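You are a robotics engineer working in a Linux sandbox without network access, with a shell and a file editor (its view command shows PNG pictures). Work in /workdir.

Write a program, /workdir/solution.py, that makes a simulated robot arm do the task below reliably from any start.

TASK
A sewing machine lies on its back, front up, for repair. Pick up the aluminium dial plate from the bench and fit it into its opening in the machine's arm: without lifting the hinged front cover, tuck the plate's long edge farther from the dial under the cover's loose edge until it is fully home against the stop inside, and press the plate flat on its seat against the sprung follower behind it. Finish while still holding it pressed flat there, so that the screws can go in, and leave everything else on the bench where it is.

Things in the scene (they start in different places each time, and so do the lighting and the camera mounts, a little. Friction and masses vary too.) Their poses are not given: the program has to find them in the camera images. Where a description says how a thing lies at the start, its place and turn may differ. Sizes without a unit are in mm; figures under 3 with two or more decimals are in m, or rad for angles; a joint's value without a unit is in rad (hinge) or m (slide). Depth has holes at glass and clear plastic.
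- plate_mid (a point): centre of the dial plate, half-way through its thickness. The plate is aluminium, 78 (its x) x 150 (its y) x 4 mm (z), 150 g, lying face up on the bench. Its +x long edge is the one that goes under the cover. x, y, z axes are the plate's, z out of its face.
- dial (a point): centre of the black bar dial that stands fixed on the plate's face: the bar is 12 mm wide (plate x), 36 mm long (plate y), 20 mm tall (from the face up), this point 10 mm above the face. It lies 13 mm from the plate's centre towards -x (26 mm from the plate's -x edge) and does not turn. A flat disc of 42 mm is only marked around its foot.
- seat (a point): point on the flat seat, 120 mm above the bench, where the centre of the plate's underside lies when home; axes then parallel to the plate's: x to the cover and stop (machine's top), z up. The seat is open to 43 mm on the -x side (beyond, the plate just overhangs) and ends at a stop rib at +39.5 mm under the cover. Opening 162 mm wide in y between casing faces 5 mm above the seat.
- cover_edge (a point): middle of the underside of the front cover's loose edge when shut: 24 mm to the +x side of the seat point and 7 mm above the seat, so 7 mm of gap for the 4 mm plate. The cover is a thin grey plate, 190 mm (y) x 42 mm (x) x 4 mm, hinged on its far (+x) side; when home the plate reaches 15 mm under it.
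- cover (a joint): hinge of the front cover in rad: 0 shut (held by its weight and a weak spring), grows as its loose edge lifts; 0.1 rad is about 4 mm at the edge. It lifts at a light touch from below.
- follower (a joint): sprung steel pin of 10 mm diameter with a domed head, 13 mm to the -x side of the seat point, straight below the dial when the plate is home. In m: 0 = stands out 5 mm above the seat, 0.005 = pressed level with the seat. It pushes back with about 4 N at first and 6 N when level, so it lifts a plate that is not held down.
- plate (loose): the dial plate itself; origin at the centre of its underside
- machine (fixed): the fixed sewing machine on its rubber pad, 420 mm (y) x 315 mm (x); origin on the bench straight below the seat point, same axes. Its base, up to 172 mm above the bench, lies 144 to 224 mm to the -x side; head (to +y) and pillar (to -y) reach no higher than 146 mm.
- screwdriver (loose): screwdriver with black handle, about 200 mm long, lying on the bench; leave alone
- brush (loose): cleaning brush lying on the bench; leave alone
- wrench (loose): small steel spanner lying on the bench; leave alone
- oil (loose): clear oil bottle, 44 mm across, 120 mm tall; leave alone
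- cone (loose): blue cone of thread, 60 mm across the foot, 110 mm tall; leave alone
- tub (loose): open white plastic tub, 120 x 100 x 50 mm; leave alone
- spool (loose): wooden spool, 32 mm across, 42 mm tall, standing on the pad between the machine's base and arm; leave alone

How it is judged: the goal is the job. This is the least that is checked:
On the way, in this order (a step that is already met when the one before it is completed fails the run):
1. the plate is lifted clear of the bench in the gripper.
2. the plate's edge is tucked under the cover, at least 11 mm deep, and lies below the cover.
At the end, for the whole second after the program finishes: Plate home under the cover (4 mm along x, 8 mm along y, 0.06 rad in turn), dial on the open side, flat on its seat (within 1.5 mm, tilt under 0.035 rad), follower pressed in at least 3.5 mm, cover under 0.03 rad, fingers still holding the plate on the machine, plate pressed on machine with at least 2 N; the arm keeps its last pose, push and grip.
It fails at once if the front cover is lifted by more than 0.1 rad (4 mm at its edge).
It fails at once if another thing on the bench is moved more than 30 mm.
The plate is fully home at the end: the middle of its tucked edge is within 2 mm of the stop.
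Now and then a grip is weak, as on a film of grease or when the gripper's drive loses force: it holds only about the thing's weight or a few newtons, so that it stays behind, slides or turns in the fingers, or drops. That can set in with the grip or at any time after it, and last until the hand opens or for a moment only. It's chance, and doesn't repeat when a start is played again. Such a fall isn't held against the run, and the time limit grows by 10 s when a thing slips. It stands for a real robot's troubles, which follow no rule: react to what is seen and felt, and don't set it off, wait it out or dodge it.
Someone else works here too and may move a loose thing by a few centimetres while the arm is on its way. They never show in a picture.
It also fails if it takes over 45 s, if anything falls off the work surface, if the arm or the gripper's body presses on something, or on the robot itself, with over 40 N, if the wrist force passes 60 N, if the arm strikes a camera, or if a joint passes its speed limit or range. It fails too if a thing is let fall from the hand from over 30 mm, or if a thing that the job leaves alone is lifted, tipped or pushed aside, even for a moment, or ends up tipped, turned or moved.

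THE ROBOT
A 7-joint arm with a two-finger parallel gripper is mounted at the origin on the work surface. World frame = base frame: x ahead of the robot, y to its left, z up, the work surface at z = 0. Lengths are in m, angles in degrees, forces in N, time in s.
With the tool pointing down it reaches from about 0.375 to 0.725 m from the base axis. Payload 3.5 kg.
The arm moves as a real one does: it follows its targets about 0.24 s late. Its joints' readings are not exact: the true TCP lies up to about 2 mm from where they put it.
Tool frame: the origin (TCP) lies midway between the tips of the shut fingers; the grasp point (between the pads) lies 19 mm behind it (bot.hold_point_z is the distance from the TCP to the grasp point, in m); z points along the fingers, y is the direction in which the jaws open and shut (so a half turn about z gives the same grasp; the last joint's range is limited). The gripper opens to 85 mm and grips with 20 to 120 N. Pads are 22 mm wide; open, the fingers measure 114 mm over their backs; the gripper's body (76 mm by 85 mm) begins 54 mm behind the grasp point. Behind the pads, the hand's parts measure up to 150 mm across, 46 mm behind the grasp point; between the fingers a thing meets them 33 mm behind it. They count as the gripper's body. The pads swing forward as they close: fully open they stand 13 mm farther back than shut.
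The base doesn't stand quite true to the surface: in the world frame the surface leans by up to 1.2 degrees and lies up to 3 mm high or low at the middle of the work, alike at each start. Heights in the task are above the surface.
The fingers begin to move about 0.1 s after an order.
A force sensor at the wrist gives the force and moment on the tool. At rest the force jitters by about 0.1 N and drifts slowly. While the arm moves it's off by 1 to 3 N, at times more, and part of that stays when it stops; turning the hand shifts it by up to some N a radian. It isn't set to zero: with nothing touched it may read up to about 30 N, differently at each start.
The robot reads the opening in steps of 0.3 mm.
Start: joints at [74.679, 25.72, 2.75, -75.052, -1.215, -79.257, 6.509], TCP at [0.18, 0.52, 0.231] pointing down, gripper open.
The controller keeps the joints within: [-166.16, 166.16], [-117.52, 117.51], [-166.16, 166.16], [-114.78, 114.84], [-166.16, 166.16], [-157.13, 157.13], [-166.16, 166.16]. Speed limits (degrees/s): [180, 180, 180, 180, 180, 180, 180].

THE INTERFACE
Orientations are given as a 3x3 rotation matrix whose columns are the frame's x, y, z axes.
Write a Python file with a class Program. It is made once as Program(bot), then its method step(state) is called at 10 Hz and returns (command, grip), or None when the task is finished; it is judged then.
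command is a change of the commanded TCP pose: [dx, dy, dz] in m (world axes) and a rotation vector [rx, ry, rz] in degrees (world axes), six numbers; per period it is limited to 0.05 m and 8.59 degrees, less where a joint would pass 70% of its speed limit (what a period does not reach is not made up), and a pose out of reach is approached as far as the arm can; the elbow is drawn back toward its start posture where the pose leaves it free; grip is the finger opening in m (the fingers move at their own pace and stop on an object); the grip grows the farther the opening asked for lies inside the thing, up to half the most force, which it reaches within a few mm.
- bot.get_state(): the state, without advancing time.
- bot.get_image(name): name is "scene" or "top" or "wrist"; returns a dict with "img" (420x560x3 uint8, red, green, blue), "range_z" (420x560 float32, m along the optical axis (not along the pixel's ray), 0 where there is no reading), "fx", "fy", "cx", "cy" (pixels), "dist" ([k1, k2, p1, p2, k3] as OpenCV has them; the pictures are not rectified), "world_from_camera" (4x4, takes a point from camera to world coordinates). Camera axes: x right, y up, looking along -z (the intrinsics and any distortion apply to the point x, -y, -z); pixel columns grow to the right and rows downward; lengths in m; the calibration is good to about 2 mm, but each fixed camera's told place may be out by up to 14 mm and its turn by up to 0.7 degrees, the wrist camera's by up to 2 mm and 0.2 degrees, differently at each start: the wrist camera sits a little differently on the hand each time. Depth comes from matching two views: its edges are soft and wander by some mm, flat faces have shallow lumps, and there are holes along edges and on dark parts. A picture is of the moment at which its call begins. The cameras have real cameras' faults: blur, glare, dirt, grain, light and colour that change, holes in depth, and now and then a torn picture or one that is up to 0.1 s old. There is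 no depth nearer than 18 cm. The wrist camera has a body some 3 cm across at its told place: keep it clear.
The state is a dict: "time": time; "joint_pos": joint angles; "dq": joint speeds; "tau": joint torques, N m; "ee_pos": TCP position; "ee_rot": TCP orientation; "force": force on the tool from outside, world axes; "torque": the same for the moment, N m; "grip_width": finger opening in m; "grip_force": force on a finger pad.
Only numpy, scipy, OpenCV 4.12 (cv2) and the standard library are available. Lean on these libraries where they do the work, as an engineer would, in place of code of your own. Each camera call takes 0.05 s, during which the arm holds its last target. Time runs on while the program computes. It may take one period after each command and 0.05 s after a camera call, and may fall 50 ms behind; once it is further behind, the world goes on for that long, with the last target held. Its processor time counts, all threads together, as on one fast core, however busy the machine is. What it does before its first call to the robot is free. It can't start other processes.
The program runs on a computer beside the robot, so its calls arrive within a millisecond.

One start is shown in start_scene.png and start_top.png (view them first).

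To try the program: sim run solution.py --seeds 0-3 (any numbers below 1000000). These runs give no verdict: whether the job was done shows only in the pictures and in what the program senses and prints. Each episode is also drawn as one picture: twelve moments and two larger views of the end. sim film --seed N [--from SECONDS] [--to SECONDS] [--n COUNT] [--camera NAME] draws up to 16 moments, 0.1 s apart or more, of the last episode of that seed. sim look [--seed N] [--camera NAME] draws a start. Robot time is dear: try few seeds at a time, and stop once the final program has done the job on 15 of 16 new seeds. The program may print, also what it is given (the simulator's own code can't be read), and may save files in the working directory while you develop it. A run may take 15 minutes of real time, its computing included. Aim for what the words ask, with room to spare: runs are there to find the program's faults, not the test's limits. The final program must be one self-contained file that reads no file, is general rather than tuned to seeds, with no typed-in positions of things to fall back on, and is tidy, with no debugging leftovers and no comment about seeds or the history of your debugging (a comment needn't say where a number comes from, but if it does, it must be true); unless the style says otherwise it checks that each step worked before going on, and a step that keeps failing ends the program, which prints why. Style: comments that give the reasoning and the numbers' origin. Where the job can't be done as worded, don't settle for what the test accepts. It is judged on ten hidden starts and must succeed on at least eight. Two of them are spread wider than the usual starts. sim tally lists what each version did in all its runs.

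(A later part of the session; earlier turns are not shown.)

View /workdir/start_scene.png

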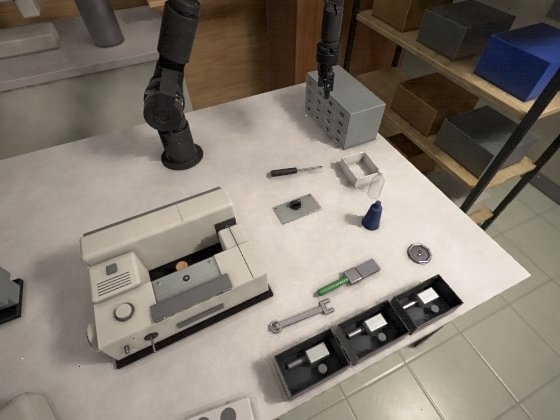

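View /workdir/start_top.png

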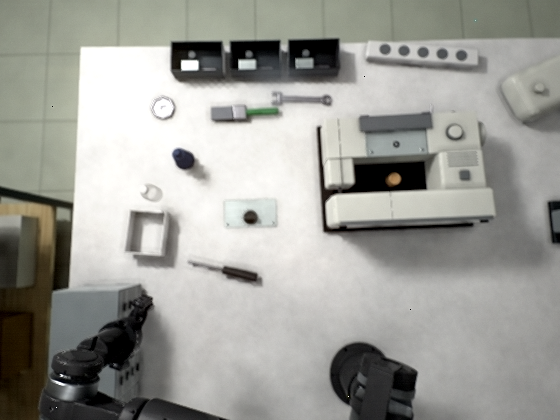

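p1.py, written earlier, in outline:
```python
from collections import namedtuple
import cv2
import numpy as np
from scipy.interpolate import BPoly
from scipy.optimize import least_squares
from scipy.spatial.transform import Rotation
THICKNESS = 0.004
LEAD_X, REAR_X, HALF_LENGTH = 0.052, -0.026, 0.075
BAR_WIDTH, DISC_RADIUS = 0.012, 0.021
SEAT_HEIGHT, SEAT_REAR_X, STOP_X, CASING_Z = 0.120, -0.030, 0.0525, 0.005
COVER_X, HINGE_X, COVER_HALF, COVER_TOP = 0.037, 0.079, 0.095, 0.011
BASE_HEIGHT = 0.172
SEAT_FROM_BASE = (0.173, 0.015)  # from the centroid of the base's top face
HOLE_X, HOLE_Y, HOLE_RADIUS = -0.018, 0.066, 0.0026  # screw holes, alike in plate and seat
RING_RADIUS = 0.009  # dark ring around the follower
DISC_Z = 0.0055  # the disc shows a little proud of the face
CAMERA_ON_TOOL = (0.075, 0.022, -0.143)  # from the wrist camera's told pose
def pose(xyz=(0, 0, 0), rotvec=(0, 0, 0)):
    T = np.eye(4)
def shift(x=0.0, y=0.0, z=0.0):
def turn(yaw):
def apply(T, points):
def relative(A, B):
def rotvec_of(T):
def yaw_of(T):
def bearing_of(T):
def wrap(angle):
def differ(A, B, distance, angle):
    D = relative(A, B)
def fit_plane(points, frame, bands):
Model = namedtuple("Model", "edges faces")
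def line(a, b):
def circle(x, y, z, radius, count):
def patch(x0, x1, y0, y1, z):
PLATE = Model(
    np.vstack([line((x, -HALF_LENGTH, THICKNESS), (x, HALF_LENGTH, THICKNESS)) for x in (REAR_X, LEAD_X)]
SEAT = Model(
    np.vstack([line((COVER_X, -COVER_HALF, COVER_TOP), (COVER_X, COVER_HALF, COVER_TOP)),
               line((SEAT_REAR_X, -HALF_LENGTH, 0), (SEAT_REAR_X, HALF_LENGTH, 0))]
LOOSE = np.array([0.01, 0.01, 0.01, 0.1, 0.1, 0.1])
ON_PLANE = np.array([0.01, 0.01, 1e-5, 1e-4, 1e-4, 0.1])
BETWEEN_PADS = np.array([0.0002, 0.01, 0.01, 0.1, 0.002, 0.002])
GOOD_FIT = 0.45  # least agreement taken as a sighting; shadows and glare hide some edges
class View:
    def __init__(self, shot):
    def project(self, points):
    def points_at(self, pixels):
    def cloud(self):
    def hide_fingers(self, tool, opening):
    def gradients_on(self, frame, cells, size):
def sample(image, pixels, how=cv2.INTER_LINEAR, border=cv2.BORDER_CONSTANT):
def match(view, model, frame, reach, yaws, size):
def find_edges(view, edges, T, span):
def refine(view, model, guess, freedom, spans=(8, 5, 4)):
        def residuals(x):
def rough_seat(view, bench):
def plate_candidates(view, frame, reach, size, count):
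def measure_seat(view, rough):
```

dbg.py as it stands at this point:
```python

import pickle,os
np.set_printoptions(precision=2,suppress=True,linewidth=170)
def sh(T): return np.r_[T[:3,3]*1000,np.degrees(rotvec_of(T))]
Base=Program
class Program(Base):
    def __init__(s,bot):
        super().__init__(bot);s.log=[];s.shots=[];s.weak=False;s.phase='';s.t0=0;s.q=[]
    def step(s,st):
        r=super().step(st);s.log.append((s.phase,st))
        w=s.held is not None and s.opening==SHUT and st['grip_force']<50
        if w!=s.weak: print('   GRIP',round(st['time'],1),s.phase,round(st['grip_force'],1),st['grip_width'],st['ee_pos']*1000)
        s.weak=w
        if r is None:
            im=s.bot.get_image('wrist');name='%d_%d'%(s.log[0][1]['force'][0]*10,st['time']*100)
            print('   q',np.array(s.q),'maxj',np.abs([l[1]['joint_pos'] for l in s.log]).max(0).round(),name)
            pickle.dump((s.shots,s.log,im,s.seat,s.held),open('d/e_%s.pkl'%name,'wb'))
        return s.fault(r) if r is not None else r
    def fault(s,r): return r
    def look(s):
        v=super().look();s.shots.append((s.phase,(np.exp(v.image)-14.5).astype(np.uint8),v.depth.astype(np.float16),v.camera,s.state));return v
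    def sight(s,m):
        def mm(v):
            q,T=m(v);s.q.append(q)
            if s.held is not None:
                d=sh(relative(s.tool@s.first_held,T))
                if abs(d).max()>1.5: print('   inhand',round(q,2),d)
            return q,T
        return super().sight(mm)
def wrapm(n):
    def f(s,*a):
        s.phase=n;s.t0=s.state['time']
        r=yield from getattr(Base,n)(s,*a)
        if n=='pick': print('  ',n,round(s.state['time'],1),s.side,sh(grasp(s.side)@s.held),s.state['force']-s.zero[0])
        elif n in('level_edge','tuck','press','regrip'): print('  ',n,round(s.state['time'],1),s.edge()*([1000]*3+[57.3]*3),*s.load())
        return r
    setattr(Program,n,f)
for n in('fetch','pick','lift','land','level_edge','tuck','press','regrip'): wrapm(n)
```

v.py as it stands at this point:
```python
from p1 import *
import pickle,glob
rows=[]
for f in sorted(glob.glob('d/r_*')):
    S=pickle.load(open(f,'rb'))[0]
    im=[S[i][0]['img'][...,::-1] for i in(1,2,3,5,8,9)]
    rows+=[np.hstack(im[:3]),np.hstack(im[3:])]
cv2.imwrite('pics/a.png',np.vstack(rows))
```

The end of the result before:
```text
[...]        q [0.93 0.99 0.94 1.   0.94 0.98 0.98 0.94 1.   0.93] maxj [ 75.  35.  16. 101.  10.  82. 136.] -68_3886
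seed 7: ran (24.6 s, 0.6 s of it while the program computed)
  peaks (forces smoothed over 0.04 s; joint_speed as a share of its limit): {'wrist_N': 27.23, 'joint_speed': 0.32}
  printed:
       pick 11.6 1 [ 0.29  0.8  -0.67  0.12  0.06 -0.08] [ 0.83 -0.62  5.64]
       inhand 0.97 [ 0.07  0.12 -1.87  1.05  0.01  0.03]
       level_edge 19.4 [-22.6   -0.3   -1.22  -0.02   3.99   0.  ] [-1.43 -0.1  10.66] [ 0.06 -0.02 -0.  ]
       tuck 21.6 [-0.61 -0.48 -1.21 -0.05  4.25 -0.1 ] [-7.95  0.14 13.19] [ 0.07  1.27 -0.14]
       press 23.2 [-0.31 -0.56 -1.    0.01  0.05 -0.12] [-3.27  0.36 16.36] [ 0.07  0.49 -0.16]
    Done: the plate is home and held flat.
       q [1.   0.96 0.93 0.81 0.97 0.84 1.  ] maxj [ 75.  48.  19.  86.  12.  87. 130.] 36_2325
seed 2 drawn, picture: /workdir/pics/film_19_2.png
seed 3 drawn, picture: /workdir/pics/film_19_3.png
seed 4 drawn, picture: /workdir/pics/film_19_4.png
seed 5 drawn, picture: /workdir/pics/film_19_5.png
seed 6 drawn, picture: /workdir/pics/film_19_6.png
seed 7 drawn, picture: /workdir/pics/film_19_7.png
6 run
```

```bash
cd /workdir; cat > lg.py <<'E'
import pickle,sys
from p1 import *
np.set_printoptions(precision=2,suppress=True,linewidth=170)
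S,L,im,seat,held=pickle.load(open('d/e_%s.pkl'%sys.argv[1],'rb'));a,b=map(float,sys.argv[2:4]);f0=None
for ph,st in L:
    if a<=st['time']<=b:
        if f0 is None:f0,m0=st['force'],st['torque']
        print(ph,round(st['time'],2),apply(np.linalg.inv(seat),st['ee_pos'])*1000,(st['force']-f0)@seat[:3,:3],(st['torque']-m0)@seat[:3,:3],round(st['grip_width']*1000,1),round(st['grip_force']))
E
cat > ends.py <<'E'
import pickle,sys,glob,os,cv2,numpy as np
n=int(sys.argv[1]);F=sorted(glob.glob('d/e_*'),key=os.path.getmtime)[-n:];I=[]
for f in F:
    im=pickle.load(open(f,'rb'))[2]['img'][...,::-1].copy();cv2.putText(im,f[4:-4],(380,410),0,.6,(0,0,255),2);I.append(im)
while len(I)%3:I.append(0*I[0])
cv2.imwrite('pics/a.png',np.vstack([np.hstack(I[i:i+3]) for i in range(0,len(I),3)]))
E
python3 lg.py -154_2795 10.6 24; echo; python3 lg.py -5_2256 9.3 12.2; python3 ends.py 6
```

View /workdir/pics/a.png

```text
pick 10.6 [-171.28  365.09  -36.83] [0. 0. 0.] [0. 0. 0.] 30.1 0
pick 10.7 [-170.31  365.1   -52.14] [0.64 0.04 0.21] [-0.02 -0.01 -0.01] 30.1 0
pick 10.8 [-169.49  364.92  -65.98] [0.85 0.02 0.28] [-0.01 -0.02 -0.  ] 30.1 0
pick 10.9 [-168.74  364.31  -76.2 ] [-0.63  0.67  0.41] [ 0.01 -0.    0.  ] 30.1 0
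pick 11.0 [-168.24  363.97  -81.88] [0.38 1.15 0.61] [-0.01 -0.01  0.  ] 30.1 0
pick 11.1 [-168.07  363.69  -84.5 ] [-0.    0.96  0.65] [-0.01 -0.01  0.01] 30.1 0
pick 11.2 [-168.42  363.18  -85.92] [0.13 0.64 0.72] [-0.01 -0.01 -0.01] 30.1 0
pick 11.3 [-168.79  362.71  -86.7 ] [-0.29  0.67  0.73] [-0.01  0.01  0.01] 30.1 0
pick 11.4 [-168.39  362.96  -86.63] [-0.16  1.04  0.86] [ 0.   -0.01  0.  ] 30.1 0
pick 11.55 [-168.01  363.26  -86.49] [0.   0.88 0.84] [-0.01 -0.01  0.01] 30.1 0
pick 11.65 [-167.86  363.36  -86.69] [0.21 0.84 0.71] [ 0.   -0.01  0.  ] 30.1 0
pick 11.75 [-167.81  363.49  -87.73] [0.4  0.99 0.76] [-0.   -0.01  0.01] 30.1 0
pick 11.85 [-167.85  363.65  -89.89] [0.19 0.28 1.16] [-0.01 -0.02 -0.  ] 30.1 0
pick 11.95 [-167.73  364.05  -92.92] [0.03 0.5  1.48] [-0.   -0.01  0.  ] 30.1 0
pick 12.05 [-167.48  364.67  -96.52] [0.17 0.19 0.87] [-0.02 -0.02  0.  ] 30.1 0
pick 12.15 [-167.35  365.19 -100.55] [0.03 0.7  1.06] [ 0. -0.  0.] 30.1 0
pick 12.25 [-167.92  365.08 -105.  ] [0.31 1.45 0.33] [-0.01 -0.02  0.01] 30.1 0
pick 12.35 [-168.37  365.03 -108.81] [0.6  0.74 1.47] [-0.01 -0.02  0.  ] 30.1 0
pick 12.45 [-168.64  365.02 -111.53] [0.13 0.61 0.49] [-0.01 -0.    0.01] 30.1 0
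pick 12.55 [-168.78  365.01 -113.31] [0.46 0.68 0.48] [-0.   -0.01 -0.  ] 30.1 0
pick 12.65 [-169.02  364.85 -114.68] [0.41 1.06 1.  ] [ 0.01 -0.02  0.01] 30.1 0
pick 12.75 [-169.29  364.63 -115.8 ] [-0.27  0.61  1.05] [-0.02 -0.02  0.01] 30.1 0
pick 12.85 [-169.3   364.56 -116.12] [-0.88  0.75 10.41] [0.1  0.07 0.  ] 30.1 5
pick 12.95 [-169.31  364.57 -116.15] [-1.17  0.94 13.3 ] [ 0.15  0.12 -0.  ] 30.1 6
pick 13.05 [-168.46  364.88 -115.46] [-0.64  1.13 16.79] [0.06 0.08 0.01] 16.8 8
pick 13.15 [-169.21  364.19 -115.21] [-0.34  0.71 12.02] [ 0.07 -0.04 -0.  ] 10.5 65
pick 13.25 [-169.2   364.21 -115.18] [0.13 0.68 7.61] [-0.01 -0.1   0.01] 10.5 64
lift 13.35 [-169.19  364.22 -115.17] [0.19 0.58 7.13] [-0.02 -0.11  0.01] 10.5 64
lift 13.5 [-169.19  364.21 -115.18] [0.22 0.54 5.93] [-0.03 -0.12  0.  ] 10.5 64
lift 13.6 [-169.29  364.37 -115.09] [ 0.32  0.7  -0.03] [-0.05 -0.1   0.01] 10.5 62
lift 13.7 [-170.38  364.12 -114.09] [-0.26  1.16 -1.63] [-0.   -0.02 -0.  ] 10.5 62
lift 13.8 [-170.11  364.3  -108.9 ] [ 0.31  0.17 -1.22] [ 0.   -0.03  0.  ] 10.5 62
lift 13.9 [-169.5   364.81 -102.76] [ 0.21  1.07 -0.88] [ 0.   -0.03 -0.01] 10.5 62
lift 14.0 [-169.27  365.06  -98.78] [ 0.22  0.98 -0.39] [ 0.   -0.04  0.01] 10.5 62
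lift 14.15 [-169.27  365.12  -96.4 ] [ 0.34  0.8  -0.8 ] [ 0.01 -0.03  0.01] 10.5 62
lift 14.25 [-169.35  365.05  -94.76] [ 0.45  0.61 -1.66] [ 0.   -0.03  0.  ] 10.5 62
lift 14.35 [-169.44  365.06  -89.88] [-0.41  0.64 -1.72] [ 0.01 -0.03 -0.  ] 10.5 62
lift 14.45 [-169.39  365.28  -80.  ] [ 0.75 -0.67 -0.46] [ 0.01 -0.03  0.01] 10.5 62
lift 14.55 [-169.25  365.67  -65.2 ] [ 0.2   0.7  -0.65] [-0.   -0.04 -0.  ] 10.5 62
lift 14.65 [-169.14  365.96  -46.55] [ 0.37  0.97 -0.98] [ 0.01 -0.03  0.  ] 10.5 62
lift 14.75 [-168.98  366.11  -25.16] [ 0.59  0.39 -1.43] [ 0.   -0.03 -0.  ] 10.5 62
lift 14.85 [-168.9   366.23   -2.47] [ 0.91 -0.48 -1.1 ] [-0.   -0.03  0.01] 10.5 62
lift 14.95 [-169.36  366.96   19.83] [-0.45  0.77 -0.78] [-0.01 -0.01 -0.01] 10.5 62
lift 15.05 [-169.64  367.29   40.32] [ 0.06  0.45 -0.7 ] [-0.01 -0.01  0.  ] 10.5 62
lift 15.15 [-169.91  367.46   57.38] [ 0.29  1.03 -1.68] [ 0.   -0.01  0.  ] 10.5 62
lift 15.25 [-170.21  367.55   69.39] [0.78 0.07 0.11] [ 0.   -0.02  0.  ] 10.5 62
lift 15.35 [-170.59  367.58   75.7 ] [ 0.47 -0.01 -0.58] [ 0.   -0.02  0.  ] 10.5 62
lift 15.5 [-170.84  367.43   79.02] [-0.01  0.67 -0.83] [-0.   -0.01  0.01] 10.5 62
lift 15.6 [-170.81  367.61   79.83] [ 0.11  0.74 -0.69] [-0.01 -0.02 -0.  ] 10.5 62
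lift 15.7 [-170.09  367.79   80.93] [-0.4   0.53 -0.66] [0.02 0.   0.  ] 10.5 62
lift 15.8 [-167.37  366.36   82.32] [-0.5   0.94 -0.54] [ 0.   -0.01 -0.01] 10.5 62
lift 15.9 [-163.49  364.04   82.05] [-0.11  0.12 -0.55] [ 0.   -0.01  0.  ] 10.5 62
lift 16.0 [-158.32  361.01   81.58] [-0.27 -0.29 -0.79] [ 0.02 -0.01 -0.01] 10.5 62
lift 16.1 [-151.96  357.29   81.43] [-0.42  0.57 -1.29] [ 0.02 -0.   -0.01] 10.5 62
lift 16.2 [-144.56  352.76   81.52] [-1.33  1.01 -1.21] [ 0.02 -0.01 -0.02] 10.5 62
lift 16.3 [-136.3   347.37   81.62] [-0.85  0.02 -1.4 ] [ 0.01  0.   -0.04] 10.5 62
lift 16.4 [-127.33  341.05   81.75] [-0.66  0.81 -0.89] [ 0.04  0.   -0.03] 10.5 62
lift 16.5 [-117.91  333.82   81.86] [-0.9   0.61 -0.8 ] [ 0.05  0.   -0.05] 10.5 62
lift 16.6 [-108.17  325.66   81.97] [ 0.42 -1.56 -1.42] [ 0.04 -0.01 -0.05] 10.5 62
lift 16.7 [-98.35 316.64  82.06] [ 0.98  0.82 -1.56] [ 0.05 -0.02 -0.06] 10.5 62
lift 16.8 [-88.61 306.72  82.1 ] [-1.05  1.42  0.4 ] [ 0.06 -0.01 -0.07] 10.5 62
lift 16.9 [-79.09 295.93  82.1 ] [-1.27  2.02  0.54] [ 0.05 -0.   -0.08] 10.5 62
lift 17.0 [-69.93 284.35  82.01] [-1.08  1.35 -0.52] [ 0.06 -0.   -0.07] 10.5 62
lift 17.1 [-61.28 272.05  81.84] [-1.22  1.37 -1.12] [ 0.06 -0.03 -0.08] 10.5 62
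lift 17.2 [-53.19 259.06  81.59] [-0.65  2.62  0.9 ] [ 0.08 -0.02 -0.09] 10.5 62
lift 17.3 [-45.78 245.47  81.19] [-2.53  2.94 -0.62] [ 0.08 -0.01 -0.07] 10.5 62
lift 17.4 [-39.08 231.41  80.66] [-1.03  1.49 -1.05] [ 0.09 -0.04 -0.07] 10.5 62
lift 17.5 [-33.13 216.97  79.97] [-1.64  3.34  0.15] [ 0.09 -0.03 -0.06] 10.5 62
lift 17.6 [-27.96 202.25  79.1 ] [-1.12  3.01 -0.78] [ 0.09 -0.04 -0.06] 10.5 62
lift 17.7 [-23.56 187.36  78.03] [-0.69  4.   -0.55] [ 0.1  -0.05 -0.04] 10.5 62
lift 17.8 [-20.07 172.4   76.78] [-1.14  3.16  0.97] [ 0.1  -0.06 -0.01] 10.5 62
lift 17.9 [-17.34 157.54  75.56] [-2.21  5.23 -2.22] [ 0.1  -0.07 -0.01] 10.5 62
lift 18.0 [-14.37 143.26  74.77] [-0.25  4.44 -1.67] [ 0.1  -0.07  0.04] 10.5 62
lift 18.1 [-12.37 129.08  73.23] [-0.36  3.03 -0.21] [ 0.09 -0.08  0.04] 10.5 62
lift 18.2 [-11.27 115.18  71.14] [-0.24  3.19 -1.01] [ 0.09 -0.09  0.06] 10.5 62
lift 18.3 [-10.66 101.81  68.9 ] [-1.3   2.12 -3.12] [ 0.07 -0.1   0.09] 10.5 62
lift 18.4 [-10.49  89.04  66.49] [-1.5   3.24 -0.38] [ 0.08 -0.09  0.1 ] 10.5 62
lift 18.5 [-10.66  76.97  63.95] [-0.48  4.21 -1.14] [ 0.06 -0.11  0.13] 10.5 62
lift 18.6 [-11.13  65.69  61.3 ] [-0.81  4.24 -0.62] [ 0.05 -0.12  0.14] 10.5 62
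lift 18.7 [-11.81  55.22  58.62] [-0.45  4.29 -0.27] [ 0.07 -0.11  0.15] 10.5 62
lift 18.8 [-12.65  45.62  55.91] [ 0.21  3.12 -1.56] [ 0.05 -0.13  0.15] 10.5 62
lift 18.9 [-13.59  36.92  53.08] [ 0.16  2.81 -0.  ] [ 0.03 -0.12  0.17] 10.5 62
lift 19.0 [-14.61  29.16  50.12] [0.71 4.17 0.05] [ 0.03 -0.11  0.2 ] 10.5 62
lift 19.1 [-15.66  22.29  47.08] [ 1.4   4.05 -1.16] [ 0.03 -0.12  0.19] 10.5 62
lift 19.2 [-16.72  15.94  44.16] [ 1.    3.27 -0.93] [ 0.04 -0.11  0.21] 10.5 62
lift 19.3 [-17.73  10.15  41.76] [ 2.14  3.09 -0.84] [ 0.01 -0.13  0.21] 10.5 62
lift 19.4 [-18.47   6.25  39.98] [ 0.62  3.68 -0.72] [ 0.02 -0.11  0.21] 10.5 62
land 19.5 [-19.01   3.41  38.68] [ 1.13  3.48 -0.76] [ 0.02 -0.12  0.22] 10.5 62
land 19.6 [-19.51   1.71  37.86] [ 1.    3.53 -0.74] [ 0.02 -0.12  0.21] 10.5 62
land 19.7 [-19.86   1.17  37.62] [ 1.22  3.33 -0.87] [ 0.02 -0.11  0.22] 10.5 62
land 19.8 [-20.01   1.01  37.64] [ 0.86  4.02 -0.81] [ 0.03 -0.11  0.22] 10.5 62
land 19.95 [-20.14   0.82  37.7 ] [ 0.91  4.14 -0.73] [ 0.03 -0.11  0.22] 10.5 62
land 20.05 [-19.78   0.81  36.93] [ 1.61  3.66 -1.13] [ 0.02 -0.12  0.22] 10.5 62
land 20.15 [-21.28   0.71  35.04] [1.1  4.39 0.08] [ 0.03 -0.1   0.22] 10.5 62
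land 20.25 [-21.06   0.8   30.  ] [ 1.2   4.04 -0.32] [ 0.03 -0.13  0.23] 10.5 62
land 20.35 [-19.38   0.78  24.39] [ 0.95  3.9  -0.42] [ 0.02 -0.17  0.22] 10.5 62
land 20.45 [-19.51   0.66  20.77] [ 1.73  4.04 -0.77] [ 0.04 -0.2   0.22] 10.5 62
land 20.55 [-19.47   0.61  19.3 ] [ 1.46  3.44 -0.78] [ 0.01 -0.21  0.22] 10.5 62
land 20.65 [-19.38   0.64  18.48] [ 1.11  3.78 -0.84] [ 0.02 -0.2   0.23] 10.5 62
land 20.75 [-18.92   0.75  17.7 ] [ 1.14  3.67 -0.85] [ 0.03 -0.2   0.23] 10.5 62
land 20.85 [-18.83   0.82  17.2 ] [ 1.18  3.45 -0.68] [ 0.02 -0.2   0.23] 10.5 62
land 20.95 [-19.31   0.74  17.39] [ 0.93  3.75 -0.83] [ 0.02 -0.2   0.22] 10.5 62
land 21.05 [-20.18   0.57  17.69] [ 0.87  3.71 -1.04] [ 0.03 -0.18  0.23] 10.5 62
land 21.15 [-20.62   0.31  17.82] [ 0.57  3.71 -0.34] [ 0.03 -0.18  0.23] 10.5 62
land 21.25 [-20.86   0.19  17.5 ] [ 0.79  3.7  -0.44] [ 0.02 -0.18  0.23] 10.5 62
land 21.35 [-20.97   0.15  16.93] [ 1.05  3.78 -0.76] [ 0.03 -0.19  0.24] 10.5 62
land 21.45 [-21.01   0.12  16.29] [ 1.17  3.85 -0.71] [ 0.02 -0.19  0.22] 10.5 62
land 21.55 [-21.03   0.11  15.6 ] [ 0.84  3.96 -0.73] [ 0.03 -0.19  0.23] 10.5 62
land 21.65 [-21.03   0.12  14.91] [ 1.14  4.16 -0.5 ] [ 0.04 -0.19  0.23] 10.5 62
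land 21.75 [-21.02   0.11  14.22] [ 0.93  4.02 -0.49] [ 0.03 -0.19  0.22] 10.5 62
land 21.85 [-21.01   0.1   13.56] [0.62 4.11 0.93] [ 0.05 -0.16  0.22] 10.5 62
land 21.95 [-20.8    0.01  13.34] [0.44 3.96 3.62] [ 0.05 -0.12  0.23] 10.5 63
land 22.05 [-20.77  -0.    12.7 ] [1.02 4.56 3.61] [ 0.05 -0.16  0.22] 10.5 63
land 22.15 [-20.78  -0.    11.88] [1.28 4.   3.61] [ 0.03 -0.2   0.23] 10.5 63
land 22.25 [-20.78  -0.    11.09] [1.38 4.37 3.9 ] [ 0.03 -0.24  0.23] 10.5 63
level_edge 22.35 [-20.8   -0.02  10.65] [0.54 4.49 7.32] [ 0.11 -0.17  0.22] 10.5 64
level_edge 22.45 [-20.84  -0.01  10.52] [0.14 4.84 9.71] [ 0.16 -0.23  0.21] 10.5 65
level_edge 22.55 [-20.81  -0.02  10.6 ] [0.46 4.28 7.58] [ 0.11 -0.19  0.21] 10.5 64
level_edge 22.65 [-20.79  -0.02  10.68] [0.44 4.14 5.58] [ 0.06 -0.14  0.23] 10.5 63
level_edge 22.75 [-20.8   -0.01  10.71] [0.67 4.07 5.37] [ 0.06 -0.17  0.22] 10.5 63
level_edge 22.85 [-20.79  -0.02  10.7 ] [0.55 4.07 5.99] [ 0.05 -0.19  0.22] 10.5 63
level_edge 22.95 [-20.81  -0.02  10.7 ] [0.7  4.14 6.29] [ 0.07 -0.2   0.22] 10.5 64
level_edge 23.05 [-20.81  -0.    10.67] [0.58 4.18 6.86] [ 0.06 -0.2   0.22] 10.5 64
level_edge 23.15 [-20.83  -0.02  10.64] [0.59 4.06 7.36] [ 0.07 -0.21  0.22] 10.5 64
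level_edge 23.25 [-20.82  -0.03  10.63] [0.27 4.15 7.83] [ 0.08 -0.19  0.22] 10.5 64
level_edge 23.35 [-20.82  -0.02  10.61] [0.33 4.19 8.19] [ 0.09 -0.18  0.21] 10.5 64
level_edge 23.45 [-20.84  -0.03  10.59] [0.24 4.07 8.62] [ 0.09 -0.19  0.21] 10.5 64
level_edge 23.55 [-20.85  -0.03  10.58] [0.25 4.25 8.91] [ 0.1  -0.21  0.22] 10.5 64
level_edge 23.65 [-20.86  -0.03  10.56] [0.12 4.18 9.12] [ 0.11 -0.2   0.23] 10.5 64
level_edge 23.75 [-20.85  -0.04  10.55] [0.12 4.25 9.45] [ 0.11 -0.22  0.22] 10.5 64
level_edge 23.85 [-20.86  -0.03  10.53] [0.2  4.18 9.84] [ 0.12 -0.22  0.21] 10.5 65
tuck 23.95 [-20.87  -0.03  10.52] [-0.01  4.28 10.1 ] [ 0.13 -0.22  0.22] 10.5 65

pick 9.32 [-110.43  348.6   -85.88] [0. 0. 0.] [0. 0. 0.] 30.1 0
pick 9.47 [-110.44  348.49  -86.17] [0.07 0.12 0.14] [-0.01  0.   -0.01] 30.1 0
pick 9.57 [-110.43  348.49  -86.4 ] [0.13 0.01 0.25] [ 0.    0.01 -0.01] 30.1 0
pick 9.67 [-110.43  348.56  -87.35] [0.24 0.38 0.52] [-0.  0. -0.] 30.1 0
pick 9.77 [-110.63  348.56  -89.63] [0.18 0.05 0.05] [-0.01  0.01 -0.  ] 30.1 0
pick 9.87 [-110.9   348.58  -92.96] [ 0.03  0.36 -0.11] [0. 0. 0.] 30.1 0
pick 9.97 [-111.21  348.62  -97.01] [ 0.13 -0.36  0.75] [-0.    0.02 -0.01] 30.1 0
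pick 10.07 [-111.57  348.67 -101.37] [0.09 0.01 0.78] [0.01 0.01 0.01] 30.1 0
pick 10.17 [-111.9   348.72 -105.62] [0.39 0.   0.15] [-0.   -0.01  0.  ] 30.1 0
pick 10.27 [-112.18  348.76 -109.29] [ 0.37 -0.26 -0.05] [-0.01  0.01 -0.01] 30.1 0
pick 10.37 [-112.39  348.8  -111.95] [ 0.11 -0.08  0.04] [0.   0.02 0.01] 30.1 0
pick 10.47 [-112.46  348.84 -113.67] [-0.09  0.14 -0.1 ] [ 0.    0.02 -0.01] 30.1 0
pick 10.57 [-112.48  348.86 -114.87] [ 0.06  0.1  -0.18] [ 0.01  0.01 -0.01] 30.1 0
pick 10.67 [-112.49  348.86 -115.81] [ 0.38  0.45 -0.15] [-0.    0.01 -0.  ] 30.1 0
pick 10.77 [-112.51  348.86 -116.61] [0.43 0.23 0.05] [-0.    0.01  0.01] 30.1 0
pick 10.87 [-112.52  348.86 -117.37] [ 0.14 -0.02  0.05] [-0.01  0.   -0.01] 30.1 0
pick 10.97 [-112.51  348.86 -118.08] [ 0.24  0.18 -0.01] [0.   0.01 0.  ] 30.1 0
pick 11.07 [-112.53  348.85 -118.71] [-0.2   0.22  3.39] [ 0.06  0.12 -0.  ] 30.1 2
pick 11.17 [-112.52  348.83 -118.75] [-0.26  0.5   6.8 ] [0.1  0.13 0.  ] 30.1 3
pick 11.27 [-112.5   348.62 -118.22] [ 0.08  1.04 27.21] [0.46 0.58 0.  ] 16.8 13
pick 11.37 [-112.65  348.72 -117.99] [-2.84  0.57 25.81] [ 0.06  0.53 -0.01] 10.8 76
pick 11.47 [-112.65  348.73 -117.98] [-3.25  0.12 23.26] [-0.01  0.56 -0.01] 10.8 75
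lift 11.57 [-112.66  348.73 -117.98] [-3.25  0.04 22.53] [-0.02  0.53 -0.01] 10.8 75
lift 11.72 [-112.67  348.74 -117.98] [-2.89  0.1  21.42] [-0.02  0.49 -0.  ] 10.8 75
lift 11.82 [-112.65  348.75 -117.9 ] [-0.39  0.5  11.53] [ 0.1   0.07 -0.01] 10.8 71
lift 11.92 [-112.93  348.56 -117.39] [ 0.54  0.3  -1.74] [ 0.03 -0.01  0.  ] 10.8 67
lift 12.02 [-114.2   347.41 -113.09] [-0.04  0.06 -2.02] [-0.    0.03 -0.  ] 10.8 67
lift 12.12 [-114.33  347.25 -106.83] [ 0.18  0.22 -2.31] [0.   0.03 0.  ] 10.8 67
```

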